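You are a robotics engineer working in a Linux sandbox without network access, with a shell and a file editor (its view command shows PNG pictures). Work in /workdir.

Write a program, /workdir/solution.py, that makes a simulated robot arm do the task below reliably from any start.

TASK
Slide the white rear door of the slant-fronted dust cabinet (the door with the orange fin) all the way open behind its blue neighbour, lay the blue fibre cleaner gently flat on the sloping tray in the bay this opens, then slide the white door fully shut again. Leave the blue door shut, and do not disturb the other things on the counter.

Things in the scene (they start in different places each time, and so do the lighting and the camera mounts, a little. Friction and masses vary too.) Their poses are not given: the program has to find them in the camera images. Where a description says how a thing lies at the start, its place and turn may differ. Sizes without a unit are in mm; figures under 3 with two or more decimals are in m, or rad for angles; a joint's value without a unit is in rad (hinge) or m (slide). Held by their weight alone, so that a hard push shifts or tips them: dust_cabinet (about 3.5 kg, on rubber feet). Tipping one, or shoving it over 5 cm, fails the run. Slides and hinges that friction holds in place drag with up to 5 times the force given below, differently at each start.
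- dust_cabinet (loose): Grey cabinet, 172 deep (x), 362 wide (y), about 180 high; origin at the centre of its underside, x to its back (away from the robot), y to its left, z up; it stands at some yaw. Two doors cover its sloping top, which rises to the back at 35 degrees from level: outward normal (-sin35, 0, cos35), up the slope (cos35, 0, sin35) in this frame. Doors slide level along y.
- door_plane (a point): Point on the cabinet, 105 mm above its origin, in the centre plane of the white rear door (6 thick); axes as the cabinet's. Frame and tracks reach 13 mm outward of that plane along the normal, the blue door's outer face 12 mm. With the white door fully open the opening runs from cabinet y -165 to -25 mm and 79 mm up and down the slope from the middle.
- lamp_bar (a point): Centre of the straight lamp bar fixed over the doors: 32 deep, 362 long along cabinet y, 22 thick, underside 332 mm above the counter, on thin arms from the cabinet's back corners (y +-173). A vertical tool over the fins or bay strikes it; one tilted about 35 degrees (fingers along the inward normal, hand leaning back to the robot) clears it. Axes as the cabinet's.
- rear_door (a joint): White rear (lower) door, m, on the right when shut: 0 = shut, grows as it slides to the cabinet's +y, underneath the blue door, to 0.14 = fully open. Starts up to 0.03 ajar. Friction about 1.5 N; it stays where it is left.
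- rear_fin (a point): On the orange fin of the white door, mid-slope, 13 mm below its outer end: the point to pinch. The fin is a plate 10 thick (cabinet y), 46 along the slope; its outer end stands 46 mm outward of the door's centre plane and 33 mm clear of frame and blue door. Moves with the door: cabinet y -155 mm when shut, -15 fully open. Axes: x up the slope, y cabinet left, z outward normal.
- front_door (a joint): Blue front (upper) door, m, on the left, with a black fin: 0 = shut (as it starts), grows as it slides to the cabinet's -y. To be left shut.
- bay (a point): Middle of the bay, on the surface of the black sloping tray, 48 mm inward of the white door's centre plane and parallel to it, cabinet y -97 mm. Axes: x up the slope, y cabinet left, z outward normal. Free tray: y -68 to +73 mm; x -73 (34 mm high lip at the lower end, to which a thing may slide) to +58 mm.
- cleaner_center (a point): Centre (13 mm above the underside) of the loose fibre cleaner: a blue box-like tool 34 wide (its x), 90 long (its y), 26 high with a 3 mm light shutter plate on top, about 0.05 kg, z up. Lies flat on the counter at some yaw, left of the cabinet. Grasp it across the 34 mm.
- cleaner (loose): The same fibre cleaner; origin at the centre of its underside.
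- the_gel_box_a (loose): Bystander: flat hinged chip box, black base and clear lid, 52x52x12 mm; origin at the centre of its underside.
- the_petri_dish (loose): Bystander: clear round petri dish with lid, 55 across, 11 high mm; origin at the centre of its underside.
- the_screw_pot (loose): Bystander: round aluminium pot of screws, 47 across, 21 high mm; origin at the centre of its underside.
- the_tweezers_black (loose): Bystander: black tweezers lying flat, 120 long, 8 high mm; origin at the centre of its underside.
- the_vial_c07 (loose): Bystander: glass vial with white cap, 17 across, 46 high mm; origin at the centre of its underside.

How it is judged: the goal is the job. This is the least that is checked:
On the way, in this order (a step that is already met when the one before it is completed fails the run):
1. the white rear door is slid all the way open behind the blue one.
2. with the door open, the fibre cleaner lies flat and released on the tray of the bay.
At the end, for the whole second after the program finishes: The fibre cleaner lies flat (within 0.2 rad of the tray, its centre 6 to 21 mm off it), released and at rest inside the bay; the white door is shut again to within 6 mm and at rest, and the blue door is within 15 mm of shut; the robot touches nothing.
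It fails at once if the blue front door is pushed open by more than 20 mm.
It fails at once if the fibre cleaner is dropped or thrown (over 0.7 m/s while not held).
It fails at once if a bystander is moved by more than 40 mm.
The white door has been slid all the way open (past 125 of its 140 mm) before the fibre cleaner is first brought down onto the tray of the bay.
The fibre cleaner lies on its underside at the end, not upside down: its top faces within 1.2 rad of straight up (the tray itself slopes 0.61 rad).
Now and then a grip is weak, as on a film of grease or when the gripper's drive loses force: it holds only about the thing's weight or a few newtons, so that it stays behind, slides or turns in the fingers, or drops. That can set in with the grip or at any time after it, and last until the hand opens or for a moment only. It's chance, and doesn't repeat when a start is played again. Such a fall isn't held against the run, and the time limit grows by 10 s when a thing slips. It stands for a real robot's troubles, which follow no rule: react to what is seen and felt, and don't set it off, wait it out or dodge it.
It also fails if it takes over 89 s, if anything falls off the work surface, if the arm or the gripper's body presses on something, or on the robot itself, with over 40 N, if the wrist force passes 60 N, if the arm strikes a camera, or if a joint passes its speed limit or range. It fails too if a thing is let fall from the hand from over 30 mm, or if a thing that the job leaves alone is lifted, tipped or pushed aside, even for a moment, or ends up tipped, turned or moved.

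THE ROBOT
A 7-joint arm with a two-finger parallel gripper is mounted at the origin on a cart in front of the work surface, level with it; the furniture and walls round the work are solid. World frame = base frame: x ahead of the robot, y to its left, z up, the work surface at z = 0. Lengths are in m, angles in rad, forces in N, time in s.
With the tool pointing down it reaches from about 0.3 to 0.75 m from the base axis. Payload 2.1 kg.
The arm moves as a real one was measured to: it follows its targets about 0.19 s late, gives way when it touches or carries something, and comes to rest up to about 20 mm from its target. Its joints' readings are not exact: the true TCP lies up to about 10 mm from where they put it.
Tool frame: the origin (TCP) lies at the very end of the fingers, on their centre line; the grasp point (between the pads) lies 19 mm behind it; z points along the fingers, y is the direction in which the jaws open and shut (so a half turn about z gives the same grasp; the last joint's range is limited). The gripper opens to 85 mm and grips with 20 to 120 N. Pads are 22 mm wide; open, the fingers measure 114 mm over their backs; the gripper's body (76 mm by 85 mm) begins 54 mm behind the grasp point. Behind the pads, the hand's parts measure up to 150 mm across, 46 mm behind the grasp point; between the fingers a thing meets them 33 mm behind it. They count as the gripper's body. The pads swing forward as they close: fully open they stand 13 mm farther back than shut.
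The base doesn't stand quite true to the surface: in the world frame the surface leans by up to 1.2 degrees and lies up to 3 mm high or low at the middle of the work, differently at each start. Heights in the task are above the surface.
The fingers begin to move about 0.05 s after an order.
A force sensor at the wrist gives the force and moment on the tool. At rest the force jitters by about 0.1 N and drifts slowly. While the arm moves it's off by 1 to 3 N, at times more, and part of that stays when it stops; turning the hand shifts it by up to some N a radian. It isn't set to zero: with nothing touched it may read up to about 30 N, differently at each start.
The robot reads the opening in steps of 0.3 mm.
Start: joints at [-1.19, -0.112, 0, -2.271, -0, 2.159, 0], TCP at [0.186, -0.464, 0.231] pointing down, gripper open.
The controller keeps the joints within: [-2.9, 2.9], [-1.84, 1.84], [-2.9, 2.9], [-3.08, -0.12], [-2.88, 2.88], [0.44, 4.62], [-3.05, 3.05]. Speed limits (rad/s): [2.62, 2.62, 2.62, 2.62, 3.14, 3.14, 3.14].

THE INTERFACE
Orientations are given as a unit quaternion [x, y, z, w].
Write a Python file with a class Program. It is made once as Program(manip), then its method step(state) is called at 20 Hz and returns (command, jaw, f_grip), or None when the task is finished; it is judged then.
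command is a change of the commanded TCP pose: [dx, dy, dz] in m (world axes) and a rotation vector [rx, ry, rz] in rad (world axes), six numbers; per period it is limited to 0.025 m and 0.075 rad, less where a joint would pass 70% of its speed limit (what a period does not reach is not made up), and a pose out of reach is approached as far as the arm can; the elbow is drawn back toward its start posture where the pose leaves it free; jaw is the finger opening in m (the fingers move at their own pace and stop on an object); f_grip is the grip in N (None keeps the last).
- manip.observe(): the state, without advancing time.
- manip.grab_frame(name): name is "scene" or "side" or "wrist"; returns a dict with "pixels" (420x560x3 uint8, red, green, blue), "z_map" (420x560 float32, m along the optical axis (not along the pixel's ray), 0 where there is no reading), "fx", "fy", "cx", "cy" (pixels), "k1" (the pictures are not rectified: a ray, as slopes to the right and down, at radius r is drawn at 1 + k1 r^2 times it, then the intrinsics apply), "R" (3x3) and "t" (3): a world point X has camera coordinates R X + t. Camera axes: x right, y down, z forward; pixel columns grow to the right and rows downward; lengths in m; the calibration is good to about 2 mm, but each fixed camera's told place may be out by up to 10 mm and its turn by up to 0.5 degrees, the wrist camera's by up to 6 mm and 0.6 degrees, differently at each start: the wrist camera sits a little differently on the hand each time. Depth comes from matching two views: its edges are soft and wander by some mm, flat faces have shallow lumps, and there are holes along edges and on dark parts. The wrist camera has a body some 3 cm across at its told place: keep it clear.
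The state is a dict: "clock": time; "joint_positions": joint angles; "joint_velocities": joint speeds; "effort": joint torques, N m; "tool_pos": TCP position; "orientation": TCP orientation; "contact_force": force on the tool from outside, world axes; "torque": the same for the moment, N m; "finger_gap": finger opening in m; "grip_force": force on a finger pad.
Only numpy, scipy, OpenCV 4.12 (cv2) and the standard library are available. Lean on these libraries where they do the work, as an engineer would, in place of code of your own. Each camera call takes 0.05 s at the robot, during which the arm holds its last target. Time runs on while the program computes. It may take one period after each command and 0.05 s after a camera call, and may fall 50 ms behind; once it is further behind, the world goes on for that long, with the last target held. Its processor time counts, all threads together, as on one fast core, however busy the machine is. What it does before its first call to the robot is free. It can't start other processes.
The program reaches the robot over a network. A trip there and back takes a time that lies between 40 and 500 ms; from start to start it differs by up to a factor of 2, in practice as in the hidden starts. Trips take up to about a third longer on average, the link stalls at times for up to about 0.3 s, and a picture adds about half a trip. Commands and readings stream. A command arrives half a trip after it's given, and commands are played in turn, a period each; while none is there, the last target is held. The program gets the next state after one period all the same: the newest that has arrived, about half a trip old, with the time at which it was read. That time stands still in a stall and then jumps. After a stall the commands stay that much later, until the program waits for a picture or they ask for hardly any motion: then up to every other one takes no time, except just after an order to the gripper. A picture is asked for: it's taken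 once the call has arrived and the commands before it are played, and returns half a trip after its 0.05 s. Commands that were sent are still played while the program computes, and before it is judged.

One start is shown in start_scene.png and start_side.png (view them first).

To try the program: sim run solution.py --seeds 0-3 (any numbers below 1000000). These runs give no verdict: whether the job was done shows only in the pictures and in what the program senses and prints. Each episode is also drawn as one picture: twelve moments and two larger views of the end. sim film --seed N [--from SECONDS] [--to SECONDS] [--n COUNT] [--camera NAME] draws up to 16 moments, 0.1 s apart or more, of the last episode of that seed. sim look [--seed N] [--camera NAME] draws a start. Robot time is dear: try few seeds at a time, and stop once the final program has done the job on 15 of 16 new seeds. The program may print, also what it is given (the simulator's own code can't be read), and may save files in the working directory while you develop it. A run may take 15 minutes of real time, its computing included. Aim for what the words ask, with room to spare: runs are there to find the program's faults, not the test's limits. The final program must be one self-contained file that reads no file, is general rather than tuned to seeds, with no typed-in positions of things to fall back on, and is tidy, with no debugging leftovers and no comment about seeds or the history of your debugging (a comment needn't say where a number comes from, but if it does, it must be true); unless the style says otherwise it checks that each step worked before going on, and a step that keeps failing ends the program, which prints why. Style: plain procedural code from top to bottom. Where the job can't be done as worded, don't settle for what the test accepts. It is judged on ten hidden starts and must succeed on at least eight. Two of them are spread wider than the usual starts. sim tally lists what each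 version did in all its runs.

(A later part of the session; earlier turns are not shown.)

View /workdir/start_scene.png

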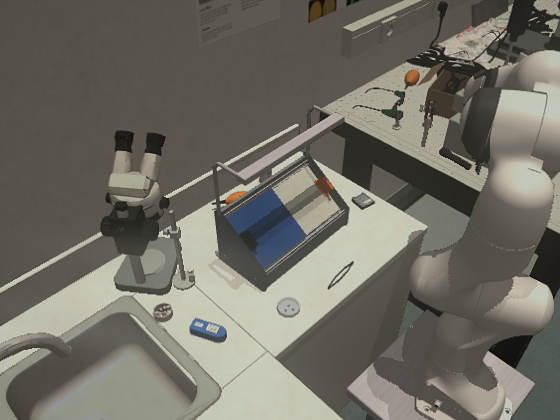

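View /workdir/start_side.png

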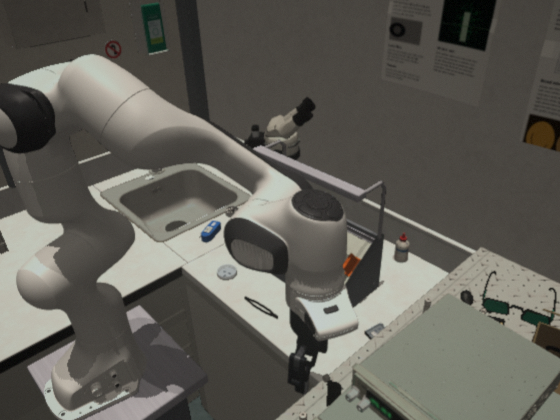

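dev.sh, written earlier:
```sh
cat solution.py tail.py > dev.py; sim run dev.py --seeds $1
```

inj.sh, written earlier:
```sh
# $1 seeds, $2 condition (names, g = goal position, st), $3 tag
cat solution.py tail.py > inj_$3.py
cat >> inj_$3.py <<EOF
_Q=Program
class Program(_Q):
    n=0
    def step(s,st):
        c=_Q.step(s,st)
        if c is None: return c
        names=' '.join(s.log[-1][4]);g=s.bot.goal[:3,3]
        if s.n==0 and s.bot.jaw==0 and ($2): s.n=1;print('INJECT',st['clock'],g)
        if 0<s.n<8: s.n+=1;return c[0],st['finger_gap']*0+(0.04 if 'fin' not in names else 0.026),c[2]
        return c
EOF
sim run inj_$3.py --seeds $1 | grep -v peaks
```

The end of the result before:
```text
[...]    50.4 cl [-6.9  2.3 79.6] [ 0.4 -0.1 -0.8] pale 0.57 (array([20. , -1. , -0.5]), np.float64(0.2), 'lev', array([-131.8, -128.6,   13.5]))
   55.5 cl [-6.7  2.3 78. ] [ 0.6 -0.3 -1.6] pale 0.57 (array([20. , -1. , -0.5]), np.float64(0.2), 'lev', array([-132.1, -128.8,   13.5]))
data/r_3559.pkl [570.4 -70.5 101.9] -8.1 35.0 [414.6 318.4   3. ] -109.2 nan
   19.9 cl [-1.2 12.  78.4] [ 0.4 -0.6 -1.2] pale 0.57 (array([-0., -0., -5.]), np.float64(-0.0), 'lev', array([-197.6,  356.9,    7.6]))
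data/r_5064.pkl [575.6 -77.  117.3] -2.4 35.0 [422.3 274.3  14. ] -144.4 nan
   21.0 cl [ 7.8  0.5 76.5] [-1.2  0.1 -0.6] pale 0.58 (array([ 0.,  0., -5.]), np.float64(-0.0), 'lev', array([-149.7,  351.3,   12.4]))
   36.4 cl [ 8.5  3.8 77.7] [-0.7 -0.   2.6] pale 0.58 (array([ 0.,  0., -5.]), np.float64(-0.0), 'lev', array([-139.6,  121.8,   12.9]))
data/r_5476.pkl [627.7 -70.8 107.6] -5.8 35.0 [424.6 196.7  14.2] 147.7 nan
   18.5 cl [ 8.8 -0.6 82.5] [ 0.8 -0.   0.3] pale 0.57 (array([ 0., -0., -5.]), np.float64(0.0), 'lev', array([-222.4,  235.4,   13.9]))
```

```bash
cd /workdir && cat -n solution.py | sed -n 1,460p
```

```bash
cd /workdir && cat -n solution.py | sed -n 461,920p
```

```bash
cd /workdir && cat inj.sh dev.sh; cat tail.py; cat show.py; sim tally
```

```text
     1	"""Open the dust cabinet's white door, lay the fibre cleaner in the bay, shut the door.
     2	
     3	The job is a generator that yields one command per period; see job() at the end.
     4	Poses are 4x4 matrices in the world frame.  The "cabinet" pose has its origin at
     5	the door_plane point, x up the slope, y to the cabinet's left, z outward.
     6	The "cleaner" pose has its origin at the centre, x along its length, z up.
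     7	"""
     8	from collections import deque
     9	from types import SimpleNamespace
    10	
    11	import cv2
    12	import numpy as np
    13	from scipy.ndimage import uniform_filter1d
    14	from scipy.spatial import cKDTree
    15	from scipy.spatial.transform import Rotation
    16	
    17	DT = 0.05
    18	TRIES = 4
    19	TURN_RATE, WRIST_RATE = 1.1, 1.2
    20	REVERSAL_SLACK = 0.010
    21	
    22	# Cabinet, in the cabinet frame.
    23	SLOPE = np.radians(35)
    24	DOOR_PLANE_HEIGHT = 0.105
    25	CABINET_HALF = (0.086, 0.181)
    26	BLUE_FACE_Z = 0.012
    27	BLUE_EDGE_Y = -0.0045
    28	BLUE_HALF_LENGTH = 0.0815
    29	FIN_SHUT_Y = -0.155
    30	FIN_TOP_Z = 0.046
    31	FIN_THICKNESS = 0.010
    32	DOOR_TRAVEL = 0.140
    33	MOST_DOOR_DRAG = 7.5
    34	TRAY_Z = -0.048
    35	LIP_X = -0.073
    36	BAY_Y = -0.097
    37	
    38	# Half the cleaner's length, width and height.
    39	HALF = np.array([0.045, 0.017, 0.013])
    40	
    41	# The hand leans back by LEAN from the normal of whatever it works on, which
    42	# keeps the wrist away from the lamp bar.
    43	LEAN = np.radians(12)
    44	LEAN_RANGE = np.radians([0, 26])
    45	GRASP_BELOW_CENTRE = 0.005
    46	JAW_FIN, JAW_CLEANER, JAW_IN_BAY, JAW_OPEN = 0.038, 0.054, 0.047, 0.085
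    47	GRIP_FIN, GRIP_CLEANER = 25.0, 45.0
    48	
    49	# Places for the tool, in the cabinet frame; the lane is in the cabinet's level frame.
    50	LOOK_POINT = (-0.012, -0.07, 0.085)
    51	GATE_POINT = (-0.03, BAY_Y + 0.005, 0.06)
    52	OVER_BAY_POINT = (0.0, BAY_Y, 0.035)
    53	PINCH_X, PINCH_Z = -0.004, 0.025
    54	LANE_X, LANE_Z, LANE_END_Y = -0.157, 0.078, 0.26
    55	
    56	# Arm: modified DH rows (a, d, alpha) and spheres (link, x, y, z, radius) round its end.
    57	DH = [(0, 0.333, 0), (0, 0, -np.pi / 2), (0, 0.316, np.pi / 2), (0.0825, 0, np.pi / 2),
    58	      (-0.0825, 0.384, -np.pi / 2), (0, 0, np.pi / 2), (0.088, 0, np.pi / 2)]
    59	TOOL_LENGTH = 0.2804
    60	REST_JOINTS = np.array([-1.19, -0.112, 0, -2.271, 0, 2.159, 0])
    61	REST_PULL = np.array([0, 1, 1, 1, 1, 1, 0]) * 0.04
    62	JOINT_RANGE = np.array([[-2.9, -1.84, -2.9, -3.08, -2.88, 0.44, -3.05], [2.9, 1.84, 2.9, -0.12, 2.88, 4.62, 3.05]])
    63	JOINT_SPEED = np.array([2.62] * 4 + [3.14] * 3)
    64	SPHERES = [(4, 0, 0.05, 0, 0.06), (4, 0, 0.085, -0.01, 0.04), (4, 0, 0.09, -0.07, 0.04),
    65	           (4, 0, 0.05, -0.18, 0.05), (5, 0, 0, 0.009, 0.05), (5, 0.085, 0.035, 0, 0.052),
    66	           (5, 0.085, -0.015, 0, 0.052), (6, 0, 0, 0.07, 0.05), (6, 0.035, 0.06, 0.085, 0.022),
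    67	           (6, 0.06, 0.035, 0.085, 0.022), (6, 0, 0, 0.13, 0.043), (6, 0, 0, 0.17, 0.043),
    68	           (6, 0, 0.045, 0.205, 0.025), (6, 0, -0.045, 0.205, 0.025), (6, -0.07, -0.014, 0.137, 0.022)]
    69	
    70	# Pads of the fully open gripper, in the tool frame.
    71	PAD_SIDE_X = -0.011
    72	PAD_HEEL_Z = -0.0505
    73	
    74	
    75	class Failure(Exception):
    76	    """The job cannot go on."""
    77	
    78	
    79	# ---------------------------------------------------------------- geometry
    80	
    81	def pose(position=(0, 0, 0), rotation=np.eye(3)):
    82	    matrix = np.eye(4)
    83	    matrix[:3, :3], matrix[:3, 3] = rotation, position
    84	    return matrix
    85	
    86	
    87	def turn(axis, angle):
    88	    return Rotation.from_euler(axis, angle).as_matrix()
    89	
    90	
    91	def rotvec(matrix):
    92	    return Rotation.from_matrix(matrix).as_rotvec()
    93	
    94	
    95	def unit(vector):
    96	    return vector / np.linalg.norm(vector)
    97	
    98	
    99	def axes(x_hint, z):
   100	    y = unit(np.cross(z, x_hint))
   101	    return np.column_stack([np.cross(y, z), y, z])
   102	
   103	
   104	def to_local(frame, points):
   105	    return (points - frame[:3, 3]) @ frame[:3, :3]
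   106	
   107	
   108	def to_world(frame, points):
   109	    return np.asarray(points) @ frame[:3, :3].T + frame[:3, 3]
   110	
   111	
   112	def bearing(vector):
   113	    return np.arctan2(vector[1], vector[0])
   114	
   115	
   116	def shifted(tool, vector):
   117	    return pose(tool[:3, 3] + vector, tool[:3, :3])
   118	
   119	
   120	def displaced(tool, change):
   121	    return pose(tool[:3, 3] + change[:3], cv2.Rodrigues(change[3:])[0] @ tool[:3, :3])
   122	
   123	
   124	def pose_error(goal, actual):
   125	    return np.r_[goal[:3, 3] - actual[:3, 3], rotvec(goal[:3, :3] @ actual[:3, :3].T)]
   126	
   127	
   128	def hand_rotation(lean):
   129	    """Fingers down the z axis, the hand leaning toward -x."""
   130	    return turn("y", -lean) @ np.diag([1.0, -1.0, -1.0])
   131	
   132	
   133	def hand_at(frame, point, lean=LEAN):
   134	    return frame @ pose(point, hand_rotation(lean))
   135	
   136	
   137	def level_frame(cabinet):
   138	    """The frame at the centre of the cabinet's underside, z up."""
   139	    return cabinet @ pose(rotation=turn("y", SLOPE)) @ pose((0, 0, -DOOR_PLANE_HEIGHT))
   140	
   141	
   142	def fit_plane(points, tolerance):
   143	    """Centre and upward normal of the plane that most of the points lie on."""
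   144	    points = points[::max(1, len(points) // 1500)]
   145	    a, b, c = points[np.random.default_rng(0).integers(len(points), size=(3, 80))]
   146	    normals = np.cross(b - a, c - a)
   147	    size = np.linalg.norm(normals, axis=1)
   148	    a, normals = a[size > 0], normals[size > 0] / size[size > 0, None]
   149	    close = np.abs(points @ normals.T - np.sum(a * normals, axis=1)) < tolerance
   150	    inliers = close[:, close.sum(axis=0).argmax()]
   151	    for _ in range(3):
   152	        centre = points[inliers].mean(axis=0)
   153	        normal = np.linalg.svd(points[inliers] - centre, full_matrices=False)[2][2]
   154	        inliers = np.abs((points - centre) @ normal) < tolerance
   155	    return centre, normal if normal[2] > 0 else -normal
   156	
   157	
   158	# ---------------------------------------------------------------- arm model
   159	
   160	def link_frames(joints):
   161	    frames, frame = [], np.eye(4)
   162	    for (a, d, alpha), angle in zip(DH, joints):
   163	        ca, sa, c, s = np.cos(alpha), np.sin(alpha), np.cos(angle), np.sin(angle)
   164	        frame = frame @ np.array([[c, -s, 0, a], [s * ca, c * ca, -sa, -d * sa],
   165	                                  [s * sa, c * sa, ca, d * ca], [0, 0, 0, 1]])
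   166	        frames.append(frame)
   167	    return np.array(frames)
   168	
   169	
   170	def kinematics(joints):
   171	    """The tool pose and the Jacobian."""
   172	    frames = link_frames(joints)
   173	    tool = frames[-1] @ pose((0, 0, TOOL_LENGTH))
   174	    return tool, np.hstack([np.cross(frames[:, :3, 2], tool[:3, 3] - frames[:, :3, 3]), frames[:, :3, 2]]).T
   175	
   176	
   177	def joint_change(jacobian, change):
   178	    return jacobian.T @ np.linalg.solve(jacobian @ jacobian.T + 1e-4 * np.eye(6), change)
   179	
   180	
   181	def follow(joints, goal, periods=1):
   182	    """Predict the joints after the controller has gone toward a pose for some periods."""
   183	    start, pull = joints, periods * REST_PULL * (REST_JOINTS - joints)
   184	    for iteration in range(3):
   185	        tool, jacobian = kinematics(joints)
   186	        joints = joints + joint_change(jacobian, pose_error(goal, tool))
   187	        if iteration == 0:
   188	            free = np.linalg.svd(jacobian)[2][6]
   189	            joints += free * (free @ pull)
   190	        joints = np.clip(joints, *JOINT_RANGE)
   191	    return start + (joints - start) / max(1, np.max(np.abs(joints - start) / (0.7 * JOINT_SPEED * DT * periods)))
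   192	
   193	
   194	def upright_joints(position, lean):
   195	    """Joints that put the hand at position, with the whole arm in one upright plane."""
   196	    goal = pose(position, turn("z", bearing(position)) @ hand_rotation(lean))
   197	    joints = np.array([bearing(position), 0.1, 0, -2.5, 0, 2.6 + lean, 0])
   198	    for _ in range(6):
   199	        tool, jacobian = kinematics(joints)
   200	        joints += joint_change(jacobian, pose_error(goal, tool))
   201	    return joints
   202	
   203	
   204	def clearance(joints, obstacles):
   205	    frames = link_frames(joints)
   206	    centres = [to_world(frames[sphere[0]], sphere[1:4]) for sphere in SPHERES]
   207	    return np.min(obstacles.query(centres)[0] - [sphere[4] for sphere in SPHERES])
   208	
   209	
   210	# ---------------------------------------------------------------- motion
   211	
   212	def tool_pose(state):
   213	    return pose(state["tool_pos"], Rotation.from_quat(state["orientation"]).as_matrix())
   214	
   215	
   216	def smooth_path(knots, speed, turn_rate):
   217	    """One row per period through knots of three lengths and three angles, with the corners rounded."""
   218	    steps = np.diff(knots, axis=0)
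   219	    seconds = np.maximum(np.linalg.norm(steps[:, :3], axis=1) / speed, np.linalg.norm(steps[:, 3:], axis=1) / turn_rate)
   220	    times = np.r_[0, np.cumsum(seconds + 1e-4)]
   221	    blend = 7 if speed > 0.1 else 3
   222	    clock = np.arange(-(blend // 2), times[-1] / DT + blend // 2 + 1) * DT
   223	    path = np.column_stack([np.interp(clock, times, entry) for entry in np.transpose(knots)])
   224	    return uniform_filter1d(path, blend, axis=0, mode="nearest")
   225	
   226	
   227	def trim_to_path(bot):
   228	    """Trim out the arm's sag and friction.
   229	
   230	    The readings are late, so they are compared with the nearest of the goals
   231	    that were given about that long ago.
   232	    """
   233	    if not bot.fresh:
   234	        return
   235	    past, actual = np.array(bot.trail)[:-5], tool_pose(bot.state)
   236	    errors = np.hstack([past[:, :3, 3] - actual[:3, 3], rotvec(past[:, :3, :3] @ actual[:3, :3].T)])
   237	    error = errors[np.linalg.norm(errors * [1, 1, 1, 0.2, 0.2, 0.2], axis=1).argmin()]
   238	    most = np.repeat([0.015, 0.08], 3)
   239	    bot.trim = bot.trim + 1.3 * DT * np.clip(error, -most, most)
   240	
   241	
   242	def tick(bot, goal):
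   243	    """Command one period toward goal; returns the share of the way that the speed limits allowed."""
   244	    bot.goal = goal
   245	    bot.trail.append(goal)
   246	    command = pose_error(displaced(goal, bot.trim), bot.sent)
   247	    joint_share = np.max(np.abs(joint_change(kinematics(bot.joints)[1], command)) / (JOINT_SPEED * DT))
   248	    share = 1 / max(1, np.linalg.norm(command[:3]) / 0.024, np.linalg.norm(command[3:]) / 0.072, joint_share / 0.5)
   249	    bot.sent = displaced(bot.sent, share * command)
   250	    bot.joints = follow(bot.joints, bot.sent)
   251	    clock = bot.state["clock"]
   252	    yield share * command, bot.jaw, bot.grip
   253	    bot.fresh = bot.state["clock"] > clock
   254	    bot.forces.append(bot.state["contact_force"])
   255	    return share
   256	
   257	
   258	def resync_model(bot):
   259	    """With the arm nearly at rest, restart the predicted joints from the readings if they have strayed."""
   260	    if np.max(np.abs(bot.joints - bot.state["joint_positions"])) > 0.2:
   261	        bot.joints = follow(bot.state["joint_positions"], bot.sent)
   262	
   263	
   264	def force(bot, periods=2):
   265	    return np.mean(list(bot.forces)[-periods:], axis=0)
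   266	
   267	
   268	def hold(bot, seconds):
   269	    for _ in range(round(seconds / DT)):
   270	        yield from tick(bot, bot.goal)
   271	
   272	
   273	def relax(bot):
   274	    """Make the place where the arm was last seen its goal."""
   275	    bot.goal = pose(bot.state["tool_pos"], bot.goal[:3, :3])
   276	    bot.trail.extend([bot.goal] * bot.trail.maxlen)
   277	
   278	
   279	def run_path(bot, path, to_goal, within, max_force, abort):
   280	    """Play the path and settle at its end; False if a knock or abort() cut that short."""
   281	    last, zero, progress = len(path) - 1, force(bot, 5), 1.0
   282	    while progress < last + 40:
   283	        trim_to_path(bot)
   284	        goal = to_goal(np.array([np.interp(progress, np.arange(last + 1), entry) for entry in path.T]))
   285	        progress += max((yield from tick(bot, goal)), 0.1)
   286	        if np.linalg.norm(force(bot) - zero) > max_force or abort():
   287	            relax(bot)
   288	            yield from hold(bot, 0.4)
   289	            return False
   290	        error = pose_error(goal, tool_pose(bot.state))
   291	        if progress > last + 1 and np.linalg.norm(error[:3]) < within and np.linalg.norm(error[3:]) < 0.015 + 4 * within:
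   292	            break
   293	    return True
   294	
   295	
   296	def move(bot, *goals, speed=0.2, within=0.004, max_force=20.0, abort=lambda: False):
   297	    """Go straight through the goal poses; False if a knock or abort() cut that short."""
   298	    start = bot.goal
   299	    path = smooth_path([np.zeros(6)] + [pose_error(goal, start) for goal in goals], speed, TURN_RATE)
   300	    return (yield from run_path(bot, path, lambda row: displaced(start, row), within, max_force, abort))
   301	
   302	
   303	def swing(bot, *stops, speed=0.25):
   304	    """Go through (position, lean) stops with the hand in the arm's own plane.
   305	
   306	    The leans that the cabinet needs lie beyond a singularity of the wrist, so
   307	    the wrist joints are steered here and the hand's orientation follows from them.
   308	    """
   309	    def to_goal(row):
   310	        tool, jacobian = kinematics(bot.joints)
   311	        error = np.r_[row[:3] + bot.trim[:3] - tool[:3, 3], np.clip(row[3:] - bot.joints[4:], -0.08, 0.08)]
   312	        joints = bot.joints + np.linalg.pinv(np.vstack([jacobian[:3], np.eye(7)[4:]])) @ error
   313	        return pose(row[:3], displaced(kinematics(joints)[0], -bot.trim)[:3, :3])
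   314	
   315	    knots = [np.r_[bot.goal[:3, 3], bot.joints[4:]]]
   316	    knots += [np.r_[position, upright_joints(position, lean)[4:]] for position, lean in stops]
   317	    if not (yield from run_path(bot, smooth_path(knots, speed, WRIST_RATE), to_goal, np.inf, 20.0, lambda: False)):
   318	        raise Failure("the arm ran into something")
   319	
   320	
   321	def travel(bot, *goals, **options):
   322	    """A move through free space, where any knock ends the job."""
   323	    if not (yield from move(bot, *goals, **options)):
   324	        raise Failure("the arm ran into something")
   325	
   326	
   327	def back_off(bot, goal, within):
   328	    """Rise from a place the hand was lowered to.
   329	
   330	    As the joints reverse, their friction would carry the hand away from the base.
   331	    """
   332	    bot.trim[:2] -= REVERSAL_SLACK * unit(goal[:2, 3])
   333	    yield from travel(bot, goal, speed=0.09, within=within, max_force=30)
   334	
   335	
   336	def lower_until_felt(bot, direction, distance, zero):
   337	    """Creep along direction until the tool is resisted, for distance at most."""
   338	    start = bot.goal
   339	    for along in np.minimum(np.arange(0, distance + 0.005, 0.012 * DT), distance):
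   340	        yield from tick(bot, shifted(start, along * direction))
   341	        if (zero - force(bot)) @ direction > 2.2:
   342	            bot.goal = shifted(bot.goal, -min(along, 0.005) * direction)
   343	            return
   344	
   345	
   346	def set_jaw(bot, opening, grip=None):
   347	    """Order the fingers and wait until they have stopped."""
   348	    bot.jaw, bot.grip = opening, grip or bot.grip
   349	    gaps, start = [], bot.state["finger_gap"]
   350	    for _ in range(24):
   351	        yield from tick(bot, bot.goal)
   352	        if bot.fresh:
   353	            gaps.append(bot.state["finger_gap"])
   354	        if len(gaps) > 3 and abs(gaps[-1] - start) > 0.003 and np.ptp(gaps[-3:]) < 0.0005:
   355	            break
   356	    return bot.state["finger_gap"]
   357	
   358	
   359	# ---------------------------------------------------------------- vision
   360	
   361	def look(bot, name):
   362	    """Take a picture and turn it into world points and colour masks."""
   363	    frame = bot.manip.grab_frame(name)
   364	    bot.state = bot.manip.observe()
   365	    resync_model(bot)
   366	    depth = frame["z_map"]
   367	    if name not in bot.rays:
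   368	        rows, columns = np.indices(depth.shape)
   369	        drawn = np.dstack([(columns - frame["cx"]) / frame["fx"], (rows - frame["cy"]) / frame["fy"]])
   370	        slopes = drawn
   371	        for _ in range(4):
   372	            slopes = drawn / (1 + frame["k1"] * np.sum(slopes ** 2, axis=2, keepdims=True))
   373	        bot.rays[name] = np.dstack([slopes, np.ones(depth.shape)])
   374	    camera = pose(-frame["R"].T @ frame["t"], frame["R"].T)
   375	    tool = None
   376	    if name == "wrist":
   377	        if bot.mount is None:
   378	            bot.mount = np.linalg.inv(tool_pose(bot.state)) @ camera
   379	        tool = camera @ np.linalg.inv(bot.mount)
   380	        camera = shifted(camera, tool[:3, :3] @ bot.mount_error)
   381	    elif name == "scene":
   382	        camera = shifted(camera, bot.scene_error)
   383	    rays = bot.rays[name] @ camera[:3, :3].T
   384	    pixels = frame["pixels"]
   385	    hsv = cv2.cvtColor(pixels, cv2.COLOR_RGB2HSV)
   386	    blue = (cv2.inRange(hsv, (95, 85, 0), (125, 255, 255)) > 0) & (pixels[..., 2] > pixels[..., 0] + 18.0)
   387	    orange = cv2.inRange(hsv, (3, 110, 40), (30, 255, 255)) > 0
   388	    return SimpleNamespace(camera=camera, tool=tool, rays=rays, valid=depth > 0, blue=blue, orange=orange,
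   389	                           points=camera[:3, 3] + rays * depth[..., None])
   390	
   391	
   392	def on_plane(view, mask, centre, normal):
   393	    """Where the rays of the masked pixels meet a plane: sharper than depth at edges."""
   394	    rays, eye = view.rays[mask], view.camera[:3, 3]
   395	    return eye + rays * ((centre - eye) @ normal / (rays @ normal))[:, None]
   396	
   397	
   398	def morph(mask, operation, size):
   399	    return cv2.morphologyEx(mask.astype(np.uint8), operation, np.ones((size, size), np.uint8)) > 0
   400	
   401	
   402	def largest_patch(mask, join):
   403	    """The largest part of the mask that hangs together, bridging gaps of join pixels."""
   404	    count, labels = cv2.connectedComponents(morph(mask, cv2.MORPH_DILATE, join).astype(np.uint8))
   405	    return mask & (labels == np.bincount(labels[mask], minlength=count).argmax())
   406	
   407	
   408	def calibrate_wrist_camera(bot):
   409	    """Correct the camera's told place by where it sees the open pads."""
   410	    view = look(bot, "wrist")
   411	    x, y, z = to_local(view.tool, view.points[view.valid]).T
   412	    pads = (z > -0.044) & (z < -0.022) & (np.abs(x) < 0.02) & (np.abs(np.abs(y) - 0.046) < 0.014)
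   413	    if min(np.sum(pads & (y > 0)), np.sum(pads & (y < 0))) < 200:
   414	        raise Failure("the wrist camera does not see the fingers")
   415	    side = np.percentile(x[pads], 12)
   416	    faces = pads & (x > side + 0.003) & (x < side + 0.014)
   417	    left, right = np.percentile(y[faces & (y > 0)], 35), np.percentile(y[faces & (y < 0)], 65)
   418	    behind_face = np.maximum(y - left, right - y)
   419	    heels = ((np.abs(z - PAD_HEEL_Z) < 0.009) & (np.abs(x - side - 0.005) < 0.003)
   420	             & (behind_face > 0.0012) & (behind_face < 0.004))
   421	    heel = np.percentile(z[heels], 35) if heels.sum() > 20 else PAD_HEEL_Z
   422	    bot.mount_error = np.array([PAD_SIDE_X - side, -(left + right) / 2, PAD_HEEL_Z - heel])
   423	
   424	
   425	def within_reach(view):
   426	    radius, height = np.hypot(view.points[..., 0], view.points[..., 1]), view.points[..., 2]
   427	    return view.valid & (view.points[..., 0] > 0.2) & (radius < 0.9) & (height > -0.03) & (height < 0.25)
   428	
   429	
   430	def spot_cabinet(view):
   431	    """Rough cabinet pose from the blue door in a fixed camera's picture."""
   432	    points = view.points[largest_patch(view.blue & within_reach(view), 5)]
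   433	    if len(points) < 600:
   434	        raise Failure("the cabinet's blue door is not in sight")
   435	    yaw = bearing(-fit_plane(points, 0.005)[1])
   436	    rotation = turn("z", yaw) @ turn("y", -SLOPE)
   437	    x, y, z = (points @ rotation).T
   438	    origin = np.percentile(x, [2, 98]).mean(), np.percentile(y, 1) - BLUE_EDGE_Y, np.median(z) - BLUE_FACE_Z
   439	    return pose(rotation @ origin, rotation)
   440	
   441	
   442	def map_obstacles(view, cabinet):
   443	    """What stands tall round the work: seen points, and the lamp bar by its known place."""
   444	    points = view.points[morph(view.valid, cv2.MORPH_ERODE, 3)]
   445	    points = points[(points[:, 2] > 0.06) & (points[:, 2] < 0.6) & (points[:, 0] > 0.3) & (points[:, 0] < 1)
   446	                    & (points[:, 1] > cabinet[1, 3] - 0.2)]
   447	    lamp = np.mgrid[-0.046:-0.014:3j, -0.181:0.181:37j, 0.332:0.354:2j].reshape(3, -1).T
   448	    return cKDTree(np.vstack([points, to_world(level_frame(cabinet), lamp)]))
   449	
   450	
   451	def square_up(border):
   452	    """The turn that puts most border points on the low x and low y sides of their bounding box."""
   453	    def on_sides(skew):
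   454	        turned = (border @ skew)[:, :2]
   455	        return np.sum(np.exp(-np.abs(turned - np.percentile(turned, 1, axis=0)) / 0.0006))
   456	
   457	    return max(turn("z", np.radians(np.arange(-12, 12, 0.25))), key=on_sides)
   458	
   459	
   460	def measure_cabinet(view, cabinet):
```

```text
   461	    """Refine the cabinet pose from the blue door's face, right edge and lower edge."""
   462	    x, y, z = np.moveaxis(to_local(cabinet, view.points), 2, 0)
   463	    door = view.blue & view.valid & (np.abs(x) < 0.12) & (y > -0.05) & (np.abs(z - BLUE_FACE_Z) < 0.025)
   464	    door = largest_patch(door, 5)
   465	    if door.sum() < 4000:
   466	        raise Failure("the wrist camera does not see the blue door")
   467	    centre, normal = fit_plane(view.points[door & morph(view.blue, cv2.MORPH_ERODE, 11)], 0.002)
   468	    rotation = axes(cabinet[:3, 0], normal)
   469	    face = door & (np.abs((view.points - centre) @ normal) < 0.008)
   470	    outline = view.blue & morph(face, cv2.MORPH_DILATE, 7)
   471	    flat = (on_plane(view, outline, centre, normal) - centre) @ rotation
   472	    skew = square_up(flat[morph(outline, cv2.MORPH_GRADIENT, 5)[outline]])
   473	    rotation, flat = rotation @ skew, flat @ skew
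   474	    corner = np.percentile(flat[:, 0], 0.2), np.percentile(flat[:, 1], 0.5), 0
   475	    return pose(centre + rotation @ np.subtract(corner, (-BLUE_HALF_LENGTH, BLUE_EDGE_Y, BLUE_FACE_Z)), rotation)
   476	
   477	
   478	def measure_door(view, cabinet):
   479	    """How far the white door is open, by the face of its fin that is turned to the camera."""
   480	    x, y, z = to_local(cabinet, view.points[view.orange & view.valid]).T
   481	    y = y[(np.abs(x) < 0.03) & (z > 0.025) & (z < FIN_TOP_Z + 0.003) & (y > -0.18) & (y < 0.01)]
   482	    if len(y) < 60:
   483	        raise Failure("the wrist camera does not see the orange fin")
   484	    away = np.sign(np.median(y) - to_local(cabinet, view.camera[:3, 3])[1])
   485	    return away * (np.percentile(away * y, 20) + FIN_THICKNESS / 2) - FIN_SHUT_Y
   486	
   487	
   488	def cleaner_pixels(view, cabinet, margin):
   489	    """The largest blue patch that is not the blue door."""
   490	    x, y, z = np.moveaxis(to_local(cabinet, view.points), 2, 0)
   491	    door = ((np.abs(x) < BLUE_HALF_LENGTH + 2 * margin) & (y > BLUE_EDGE_Y - margin) & (y < CABINET_HALF[1] + margin)
   492	            & (z < BLUE_FACE_Z + margin) & (z > -0.04))
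   493	    return largest_patch(morph(view.blue, cv2.MORPH_OPEN, 2) & within_reach(view) & ~door, 7)
   494	
   495	
   496	def spot_cleaner(view, cabinet):
   497	    """Rough cleaner pose from a fixed camera's picture, or None."""
   498	    points = view.points[cleaner_pixels(view, cabinet, 0.022)]
   499	    if len(points) < 60:
   500	        return None
   501	    centre = points.mean(axis=0)
   502	    _, spread, directions = np.linalg.svd(points - centre, full_matrices=False)
   503	    if not 0.015 < spread[0] / np.sqrt(len(points)) < 0.045:
   504	        return None
   505	    up = level_frame(cabinet)[:3, 2]
   506	    return pose(centre - 0.008 * up, axes(directions[0], up))
   507	
   508	
   509	def measure_cleaner(view, cabinet):
   510	    """The cleaner's pose from its upper face in a wrist picture, or None.
   511	
   512	    Its x axis is the one nearer the tool's.  The hand may hide the far end, so
   513	    a short outline is measured from the near end.
   514	    """
   515	    patch = cleaner_pixels(view, cabinet, 0.009)
   516	    if patch.sum() < 800:
   517	        return None
   518	    centre, normal = fit_plane(view.points[patch], 0.0012)
   519	    face = patch & (np.abs((view.points - centre) @ normal) < 0.004)
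   520	    rotation = axes(view.tool[:3, 0], normal)
   521	    flat = (on_plane(view, face, centre, normal) - centre) @ rotation
   522	    corners = cv2.boxPoints(cv2.minAreaRect(flat[:, :2].astype(np.float32)))
   523	    long_side = max(corners[1] - corners[0], corners[2] - corners[1], key=np.linalg.norm)
   524	    skew = turn("z", bearing(long_side if long_side[0] > 0 else -long_side))
   525	    low, high = np.percentile(flat @ skew, [0.1, 99.9], axis=0)
   526	    length, width, _ = high - low
   527	    if not (0.05 < length < 0.1 and 0.018 < width < 0.042):
   528	        return None
   529	    middle = low[0] + max(length / 2, HALF[0] - 0.002), (low[1] + high[1]) / 2, -HALF[2]
   530	    return pose(centre + rotation @ skew @ middle, rotation @ skew)
   531	
   532	
   533	def is_face_up(view, cleaner):
   534	    """Whether the upper face shows the light shutter plate."""
   535	    x, y, z = to_local(cleaner, view.points[view.valid]).T
   536	    face = (np.abs(x) < 0.038) & (np.abs(y) < 0.009) & (np.abs(z - HALF[2]) < 0.005)
   537	    return np.sum(face & ~view.blue[view.valid]) > 0.2 * np.sum(face)
   538	
   539	
   540	def is_at_cabinet(cleaner, cabinet):
   541	    return np.all(np.abs(to_local(level_frame(cabinet), cleaner[:3, 3])[:2]) < CABINET_HALF)
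   542	
   543	
   544	def is_flat_in_bay(cleaner, cabinet):
   545	    x, y, z = to_local(cabinet, cleaner[:3, 3])
   546	    return (cleaner[:3, 2] @ cabinet[:3, 2] > np.cos(0.12) and abs(z - TRAY_Z - HALF[2]) < 0.005
   547	            and abs(x) < 0.062 and abs(y - BAY_Y) < 0.055)
   548	
   549	
   550	# ---------------------------------------------------------------- the steps
   551	
   552	def note(bot, text):
   553	    print(f"{bot.state['clock']:5.1f} s  {text}")
   554	
   555	
   556	def inspect_cabinet(bot, cabinet):
   557	    """From nearby, go to the look pose; returns the picture, the cabinet pose and the door's opening."""
   558	    for _ in range(TRIES):
   559	        yield from travel(bot, hand_at(cabinet, LOOK_POINT), within=0.012)
   560	        view = look(bot, "wrist")
   561	        expected, cabinet = cabinet, measure_cabinet(view, cabinet)
   562	        if np.linalg.norm(cabinet[:3, 3] - expected[:3, 3]) < 0.012:
   563	            return view, cabinet, measure_door(view, cabinet)
   564	    raise Failure("the pictures of the cabinet do not agree")
   565	
   566	
   567	def drag_to_stop(bot, direction, distance, zero):
   568	    """Drag the pinched fin until the end stop, about distance away, is felt, or the fin is lost.
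   569	
   570	    Across the track the hand gives way, so that it does not shove the cabinet.
   571	    """
   572	    start = bot.state["tool_pos"]
   573	    commanded, drags = 0.0, []
   574	    while commanded < distance + 0.04 and 0.005 < bot.state["finger_gap"] < 0.02:
   575	        step = DT * np.clip(4 * (distance - commanded), 0.02, min(0.075, 0.02 + 4 * commanded))
   576	        load = force(bot) - zero
   577	        drag = -load @ direction
   578	        give = 0.0015 * DT * bot.fresh * (load + drag * direction)
   579	        commanded += step
   580	        yield from tick(bot, shifted(bot.goal, step * direction + give))
   581	        left = distance - (bot.state["tool_pos"] - start) @ direction
   582	        if 0.005 < left < distance - 0.003:
   583	            drags.append(drag)
   584	        usual = np.median(drags[-12:]) if drags else MOST_DOOR_DRAG
   585	        if drag > 14 or (left < 0.005 and drag > usual + 2):
   586	            break
   587	    relax(bot)
   588	    yield from hold(bot, 0.3)
   589	
   590	
   591	def pull_fin(bot, cabinet, door, goal):
   592	    """Pinch the fin, slide it to the end stop at goal, let go and back off."""
   593	    def at(y, z):
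   594	        return hand_at(cabinet, (PINCH_X, y, z))
   595	
   596	    clear = FIN_TOP_Z + 0.018
   597	    bot.jaw = JAW_FIN
   598	    yield from travel(bot, at(FIN_SHUT_Y + door, clear), speed=0.15, within=0.006)
   599	    if (yield from move(bot, at(FIN_SHUT_Y + door, PINCH_Z), speed=0.06, max_force=7)):
   600	        zero = force(bot, 4)
   601	        yield from set_jaw(bot, 0.0, GRIP_FIN)
   602	        yield from drag_to_stop(bot, np.sign(goal - DOOR_TRAVEL / 2) * cabinet[:3, 1], abs(goal - door), zero)
   603	        yield from set_jaw(bot, JAW_FIN)
   604	    y = to_local(cabinet, bot.goal[:3, 3])[1]
   605	    yield from back_off(bot, at(y, clear + 0.008), 0.02)
   606	
   607	
   608	def slide_door(bot, cabinet, door, goal):
   609	    """Slide the white door until the camera sees it at goal; returns the cabinet pose."""
   610	    for _ in range(TRIES):
   611	        yield from pull_fin(bot, cabinet, door, goal)
   612	        _, cabinet, door = yield from inspect_cabinet(bot, cabinet)
   613	        note(bot, f"white door at {door * 1000:.1f} mm")
   614	        if abs(door - goal) < 0.0035:
   615	            return cabinet
   616	    raise Failure(f"the white door will not slide to {goal * 1000:.0f} mm")
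   617	
   618	
   619	def lane(cabinet, y):
   620	    """A stop on the low way past the cabinet's front."""
   621	    return to_world(level_frame(cabinet), (LANE_X, y, LANE_Z)), LEAN
   622	
   623	
   624	def lane_beside(cabinet, cleaner):
   625	    return lane(cabinet, min(to_local(level_frame(cabinet), cleaner[:3, 3])[1], LANE_END_Y))
   626	
   627	
   628	def gate(cabinet):
   629	    """The stop between the lane and the doors."""
   630	    return to_world(cabinet, GATE_POINT), SLOPE + LEAN
   631	
   632	
   633	def grasp_pose(cleaner, along=0.0, lean=LEAN):
   634	    return hand_at(cleaner, (along, 0, -GRASP_BELOW_CENTRE), lean)
   635	
   636	
   637	def hover_pose(cleaner):
   638	    return grasp_pose(cleaner) @ pose((0, 0, -0.08))
   639	
   640	
   641	def dropped(bot):
   642	    return bot.state["finger_gap"] < 0.022
   643	
   644	
   645	def best_way_round(cleaner, stop, obstacles):
   646	    """Of the two ways to take the cleaner from a stop in the lane, the one that leaves the arm more room."""
   647	    def score(candidate):
   648	        joints, room = upright_joints(*stop), []
   649	        start = kinematics(joints)[0]
   650	        knots = [pose_error(goal, start) for goal in (start, hover_pose(candidate), grasp_pose(candidate))]
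   651	        for row in smooth_path(knots, 0.5, 3.0):
   652	            joints = follow(joints, displaced(start, row), 3)
   653	            room.append(clearance(joints, obstacles))
   654	        twist = abs(joints[6])
   655	        return min(*room, 0.05) - 0.005 * twist - (twist > 2.6)
   656	
   657	    return max(cleaner, cleaner @ pose(rotation=turn("z", np.pi)), key=score)
   658	
   659	
   660	def free_grasp(view, cleaner):
   661	    """The plainest grasp at which the hand comes down on nothing, and the direction to come from.
   662	
   663	    It may be shifted along the cleaner, or rolled away from something beside it.
   664	    """
   665	    hand = view.valid & (to_local(view.tool, view.points)[..., 2] < 0.01)
   666	    points = view.points[view.valid & ~morph(hand, cv2.MORPH_DILATE, 21)][::2]
   667	    x, y, z = to_local(cleaner, points).T
   668	    points = points[(np.abs(x) < 0.08) & (np.abs(y) > HALF[1] + 0.007) & (np.abs(y) < 0.1) & (z > -0.007)]
   669	
   670	    def candidate(along, roll):
   671	        frame = cleaner @ pose((0, 0, 0.022 * abs(roll)), turn("x", roll))
   672	        return grasp_pose(frame, along), frame[:3, 2]
   673	
   674	    def cost(choice):
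   675	        x, y, z = to_local(candidate(*choice)[0], points).T
   676	        reach = np.interp(-z, (0.035, 0.05), (JAW_CLEANER / 2 + 0.016, JAW_CLEANER / 2 + 0.042))
   677	        return np.sum((np.abs(x) < 0.018) & (np.abs(y) < reach)) // 12, abs(choice[0]) * 20 + abs(choice[1])
   678	
   679	    choices = [(along, roll) for along in (0, -0.01, 0.01, -0.02, 0.02) for roll in (0, -0.2, 0.2, -0.4, 0.4)]
   680	    return candidate(*min(choices, key=cost))
   681	
   682	
   683	def take(bot, grasp, outward):
   684	    """Come down on the grasp pose, grip and lift; True if the fingers hold something then."""
   685	    bot.jaw = JAW_CLEANER
   686	    yield from travel(bot, shifted(grasp, 0.045 * outward), speed=0.12, within=0.005)
   687	    gripped = yield from move(bot, grasp, speed=0.05, within=0.0025, max_force=6)
   688	    if gripped:
   689	        gap = yield from set_jaw(bot, 0.0, GRIP_CLEANER)
   690	        gripped = abs(gap - 2 * HALF[1]) < 0.005
   691	        if not gripped:
   692	            yield from set_jaw(bot, JAW_CLEANER)
   693	    yield from back_off(bot, shifted(grasp, 0.07 * outward), 0.012)
   694	    return gripped and not dropped(bot)
   695	
   696	
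   697	def cleaner_in_hand(bot, cabinet):
   698	    """The held cleaner's pose in the tool frame, or None if the camera cannot make it out."""
   699	    view = look(bot, "wrist")
   700	    held = measure_cleaner(view, cabinet)
   701	    if held is None or np.linalg.norm(held[:3, 3] - view.tool[:3, 3]) > 0.05:
   702	        return None
   703	    return np.linalg.inv(view.tool) @ held
   704	
   705	
   706	def set_down(bot, surface, in_hand, jaw):
   707	    """Lower the held cleaner until the surface is felt, let go and back off.
   708	
   709	    The surface frame's origin is where the cleaner's near end is to lie.
   710	    Returns False, still holding the cleaner, if something is met on the way down.
   711	    """
   712	    if in_hand is None:
   713	        in_hand = np.linalg.inv(grasp_pose(np.eye(4)))
   714	    lean = np.clip(np.arctan2(in_hand[2, 0], in_hand[0, 0]), *LEAN_RANGE)
   715	    corners = np.mgrid[-1:2:2, -1:2:2, -1:2:2].reshape(3, -1).T * HALF
   716	    low = to_world(pose(rotation=hand_rotation(lean)) @ in_hand, corners).min(axis=0)
   717	    # Leaning far back, the gripper's body needs room behind it.
   718	    down = hand_at(surface, (-low[0] + max(0.0, lean - LEAN - 0.05) * 0.12, 0, -low[2]), lean)
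   719	    outward, zero = surface[:3, 2], force(bot, 4)
   720	
   721	    yield from move(bot, shifted(down, 0.035 * outward), shifted(down, 0.008 * outward),
   722	                    speed=0.05, within=0.003, max_force=6, abort=lambda: dropped(bot))
   723	    if not dropped(bot):
   724	        if np.linalg.norm(force(bot, 4) - zero) < 3:
   725	            zero = force(bot, 4)
   726	        yield from lower_until_felt(bot, -outward, (bot.goal - down)[:3, 3] @ outward + 0.012, zero)
   727	    height = (bot.state["tool_pos"] - down[:3, 3]) @ outward
   728	    landed = height < 0.02 or dropped(bot)
   729	    note(bot, f"cleaner {'lost' if dropped(bot) else 'touched down'} {height * 1000:.1f} mm above its place")
   730	    if landed:
   731	        yield from set_jaw(bot, jaw)
   732	    yield from back_off(bot, shifted(down, 0.09 * outward), 0.02)
   733	    return landed
   734	
   735	
   736	def pick_from_counter(bot, cabinet, cleaner):
   737	    """From nearby, pick the cleaner up with a sound grip; False if it is not where it was expected."""
   738	    for _ in range(TRIES):
   739	        bot.jaw = JAW_OPEN
   740	        yield from travel(bot, hover_pose(cleaner), within=0.012)
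   741	        view = look(bot, "wrist")
   742	        cleaner = measure_cleaner(view, cabinet)
   743	        if cleaner is None:
   744	            return False
   745	        if not is_face_up(view, cleaner):
   746	            raise Failure("the cleaner lies on its side or back")
   747	        grasp, outward = free_grasp(view, cleaner)
   748	        if not (yield from take(bot, grasp, outward)):
   749	            note(bot, "the cleaner stayed behind")
   750	            continue
   751	        in_hand = cleaner_in_hand(bot, cabinet)
   752	        if in_hand is not None:
   753	            slip = pose_error(in_hand, np.linalg.inv(grasp) @ cleaner)
   754	            note(bot, f"cleaner lifted; it sits {slip[2] * 1000:.1f} mm and {slip[4]:.2f} rad off in the hand")
   755	            if slip[2] < 0.007 and abs(slip[4]) < 0.12 and bot.state["grip_force"] > GRIP_CLEANER / 3:
   756	                return True
   757	        note(bot, "the grip is not sound")
   758	        if not (yield from set_down(bot, cleaner @ pose(-HALF * (1, 0, 1)), in_hand, JAW_CLEANER)):
   759	            return True
   760	    raise Failure("the cleaner could not be picked up")
   761	
   762	
   763	def fetch_from_counter(bot, cabinet, cleaner, obstacles):
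   764	    """From the look pose, go for the cleaner and come back; True if it is in the hand then."""
   765	    beside = lane_beside(cabinet, cleaner)
   766	    cleaner = best_way_round(cleaner, beside, obstacles)
   767	    yield from swing(bot, gate(cabinet), lane(cabinet, GATE_POINT[1]), beside)
   768	    holding = yield from pick_from_counter(bot, cabinet, cleaner)
   769	    yield from swing(bot, beside, lane(cabinet, GATE_POINT[1]), gate(cabinet), speed=0.2)
   770	    return holding and not dropped(bot)
   771	
   772	
   773	def pick_from_cabinet(bot, cabinet, view, cleaner):
   774	    """From the look pose, pick up a cleaner that has come to lie askew in or on the cabinet."""
   775	    if not is_face_up(view, cleaner):
   776	        raise Failure("the cleaner lies on its side or back")
   777	    askew = cabinet[:3, :3].T @ cleaner[:3, 0]
   778	    if abs(askew[1]) > 0.7:
   779	        raise Failure("the cleaner is stuck across the bay")
   780	    pitch = np.arctan2(askew[2], askew[0])
   781	    grasp = grasp_pose(cleaner, lean=np.clip(pitch + LEAN, *LEAN_RANGE) - pitch)
   782	    return (yield from take(bot, grasp, cabinet[:3, 2]))
   783	
   784	
   785	def lay_in_bay(bot, cabinet):
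   786	    """From in front of the bay, lay the held cleaner on the tray, just above the lip."""
   787	    for attempt in range(TRIES):
   788	        yield from travel(bot, hand_at(cabinet, OVER_BAY_POINT), within=0.008)
   789	        if dropped(bot):
   790	            return
   791	        place = cabinet @ pose((LIP_X + 0.008 * (1 + attempt), BAY_Y, TRAY_Z))
   792	        if (yield from set_down(bot, place, cleaner_in_hand(bot, cabinet), JAW_IN_BAY)):
   793	            return
   794	    raise Failure("something blocks the way into the bay")
   795	
   796	
   797	def find_on_counter(bot, cabinet):
   798	    for name in ("scene", "side"):
   799	        cleaner = spot_cleaner(look(bot, name), cabinet)
   800	        if cleaner is not None and not is_at_cabinet(cleaner, cabinet):
   801	            return cleaner
   802	    raise Failure("the cleaner is not in sight")
   803	
   804	
   805	def stow_cleaner(bot, cabinet, cleaner, obstacles):
   806	    """Bring the cleaner into the bay, wherever it may fall; returns the cabinet pose and the door's opening."""
   807	    view = None
   808	    for _ in range(TRIES):
   809	        if cleaner is not None and is_at_cabinet(cleaner, cabinet):
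   810	            holding = yield from pick_from_cabinet(bot, cabinet, view, cleaner)
   811	        else:
   812	            cleaner = find_on_counter(bot, cabinet) if cleaner is None else cleaner
   813	            holding = yield from fetch_from_counter(bot, cabinet, cleaner, obstacles)
   814	        if holding:
   815	            yield from lay_in_bay(bot, cabinet)
   816	        bot.jaw = JAW_IN_BAY
   817	        view, cabinet, door = yield from inspect_cabinet(bot, cabinet)
   818	        cleaner = measure_cleaner(view, cabinet)
   819	        if cleaner is not None and is_flat_in_bay(cleaner, cabinet) and is_face_up(view, cleaner):
   820	            note(bot, f"cleaner lies in the bay at {np.round(to_local(cabinet, cleaner[:3, 3]) * 1000, 1)} mm")
   821	            return cabinet, door
   822	        note(bot, "the cleaner does not lie in the bay")
   823	    raise Failure("the cleaner could not be laid in the bay")
   824	
   825	
   826	def job(bot):
   827	    calibrate_wrist_camera(bot)
   828	    scene = look(bot, "scene")
   829	    seen_at = spot_cabinet(scene)
   830	    rough = pose((*seen_at[:2, 3], DOOR_PLANE_HEIGHT), seen_at[:3, :3])
   831	
   832	    risen = bot.goal[:3, 3] + (0, 0, 0.06)
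   833	    halfway = to_world(level_frame(rough), (-0.17, -0.17, 0.25))
   834	    yield from swing(bot, (risen, 0), (halfway, LEAN), (to_world(rough, (-0.02, -0.08, 0.09)), SLOPE + LEAN))
   835	    _, cabinet, door = yield from inspect_cabinet(bot, rough)
   836	    note(bot, f"white door at {door * 1000:.1f} mm")
   837	
   838	    # The close look at the cabinet also tells how far off the scene camera is.
   839	    bot.scene_error = cabinet[:3, 3] - seen_at[:3, 3]
   840	    scene.points += bot.scene_error
   841	    obstacles = map_obstacles(scene, cabinet)
   842	    cleaner = spot_cleaner(scene, cabinet)
   843	
   844	    cabinet = yield from slide_door(bot, cabinet, door, DOOR_TRAVEL)
   845	    cabinet, door = yield from stow_cleaner(bot, cabinet, cleaner, obstacles)
   846	    yield from slide_door(bot, cabinet, door, 0.0)
   847	    note(bot, "done")
   848	
   849	
   850	class Program:
   851	    def __init__(self, manip):
   852	        state = manip.observe()
   853	        start = tool_pose(state)
   854	        self.bot = SimpleNamespace(
   855	            manip=manip, state=state, fresh=True, jaw=JAW_OPEN, grip=GRIP_FIN,
   856	            goal=start, sent=start, joints=state["joint_positions"],
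   857	            trail=deque([start] * 16, maxlen=16), trim=np.zeros(6),
   858	            forces=deque([state["contact_force"]], maxlen=10),
   859	            rays={}, mount=None, mount_error=np.zeros(3), scene_error=np.zeros(3))
   860	        self.commands = job(self.bot)
   861	
   862	    def step(self, state):
   863	        self.bot.state = state
   864	        try:
   865	            return next(self.commands, None)
   866	        except Failure as reason:
   867	            note(self.bot, f"stopped: {reason}")
   868	            return None
```

```text
# $1 seeds, $2 condition (names, g = goal position, st), $3 tag
cat solution.py tail.py > inj_$3.py
cat >> inj_$3.py <<EOF
_Q=Program
class Program(_Q):
    n=0
    def step(s,st):
        c=_Q.step(s,st)
        if c is None: return c
        names=' '.join(s.log[-1][4]);g=s.bot.goal[:3,3]
        if s.n==0 and s.bot.jaw==0 and ($2): s.n=1;print('INJECT',st['clock'],g)
        if 0<s.n<8: s.n+=1;return c[0],st['finger_gap']*0+(0.04 if 'fin' not in names else 0.026),c[2]
        return c
EOF
sim run inj_$3.py --seeds $1 | grep -v peaks
cat solution.py tail.py > dev.py; sim run dev.py --seeds $1

import pickle as _pk, hashlib as _h, sys as _sys
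_P=Program
class _Rec:
    def __init__(s,m): s.m=m;s.fr=[]
    def observe(s): return s.m.observe()
    def grab_frame(s,n):
        f=s.m.grab_frame(n);s.fr.append((n,f,s.m.observe()));return f
class Program(_P):
    def __init__(s,m):
        s.rec=_Rec(m);s.log=[];_P.__init__(s,s.rec);s.tag='%04d'%(abs(s.bot.state['contact_force'][0])*1000%10000)
    def step(s,st):
        try: c=_P.step(s,st)
        except Exception:
            import traceback;traceback.print_exc(file=_sys.stdout);c=None
        g=s.commands;names=[]
        while g is not None and g.gi_frame is not None: names.append(g.gi_code.co_name+':%d'%g.gi_frame.f_lineno);g=g.gi_yieldfrom
        s.log.append((st,s.bot.goal.copy(),s.bot.trim.copy(),(s.bot.jaw,s.bot.joints.copy()),names))
        if c is None or st['clock']>87 and len(s.log)%20==0:
            _pk.dump((s.log,s.rec.fr),open(f'/workdir/data/r_{s.tag}.pkl','wb'));print('log',s.tag)
        return c
import sys,pickle,numpy as np,cv2,solution as S
np.set_printoptions(precision=1,suppress=True,linewidth=220)
log,fr=pickle.load(open(f'data/r_{sys.argv[1]}.pkl','rb'))
if len(sys.argv)>2:
    a,b,k=float(sys.argv[2]),float(sys.argv[3]),int(sys.argv[4]);f0=log[0][0]['contact_force']
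    for st,g,tr,j,n in [l for l in log if a<=l[0]['clock']<=b][::k]:
        e=S.pose_error(g,S.tool_pose(st));print('%.2f'%st['clock'],g[:3,3]*1e3,'e',e[:3]*1e3,np.degrees(np.linalg.norm(e[3:])).round(1),'tr',tr[:3]*1e3,'F',st['contact_force']-f0,'%.1f %.0f'%(st['finger_gap']*1e3,st['grip_force']),st['joint_positions'],n[-3:-1])
else:
    last=None;f0=log[0][0]['contact_force'];seg=[]
    for l in log:
        key=[x for x in l[4] if x.split(':')[0] not in('tick','move','travel','hold','halt','push','set_jaw','run_path','swing')]
        if key!=last: seg.append([key,[]]);last=key
        seg[-1][1].append(l)
    for key,L in seg:
        st,g,tr,j,n=L[-1];e=S.pose_error(g,S.tool_pose(st))
        print('%5.1f-%5.1f'%(L[0][0]['clock'],st['clock']),(key or [''])[-1].ljust(20),'e',e[:3]*1e3,np.degrees(np.linalg.norm(e[3:])).round(1),'tr',tr[:3]*1e3,'Fmax %.1f'%max(np.linalg.norm(l[0]['contact_force']-f0) for l in L),'v %.2f'%max(np.abs(l[0]['joint_velocities']/S.JOINT_SPEED).max() for l in L),'gap %.1f %.0f'%(st['finger_gap']*1e3,st['grip_force']),st['joint_positions'],'dq %.2f'%np.abs(j[1]-st['joint_positions']).max())
    ims=[]
    for n,f,st in fr[2:]:
        im=np.ascontiguousarray(f['pixels'][...,::-1]);cv2.putText(im,'%.1f'%st['clock'],(5,25),0,.8,(0,255,0),2);ims.append(im)
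    while len(ims)%4:ims.append(ims[0]*0)
    cv2.imwrite('a.png',cv2.resize(np.vstack([np.hstack(ims[i:i+4]) for i in range(0,len(ims),4)]),None,fx=.7,fy=.7,interpolation=cv2.INTER_AREA))
version 1, probe0.py: 8 runs, on seeds 0-7; peak wrist force 0 N, highest fall 0 mm, largest shift of a thing to be left alone 0 mm
version 2, probe1.py: 2 runs, on seeds 1,3; peak wrist force 1 N, highest fall 0 mm, largest shift of a thing to be left alone 0 mm
version 3, dev.py: 1 runs, on seeds 1; peak wrist force 12 N, highest fall 0 mm, largest shift of a thing to be left alone 0 mm
version 4, dev.py: 4 runs, on seeds 2-5; peak wrist force 13 N, highest fall 0 mm, largest shift of a thing to be left alone 0 mm
version 5, dev.py: 6 runs, on seeds 10-15; peak wrist force 15 N, highest fall 0 mm, largest shift of a thing to be left alone 0 mm
version 6, inj_C.py: 1 runs, on seeds 22; peak wrist force 12 N, highest fall 31 mm, largest shift of a thing to be left alone 0 mm
version 7, inj_B.py: 1 runs, on seeds 21; peak wrist force 14 N, highest fall 20 mm, largest shift of a thing to be left alone 0 mm
version 8, inj_A.py: 1 runs, on seeds 20; peak wrist force 12 N, highest fall 38 mm, largest shift of a thing to be left alone 0 mm
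The program as it stands hasn't run.
```

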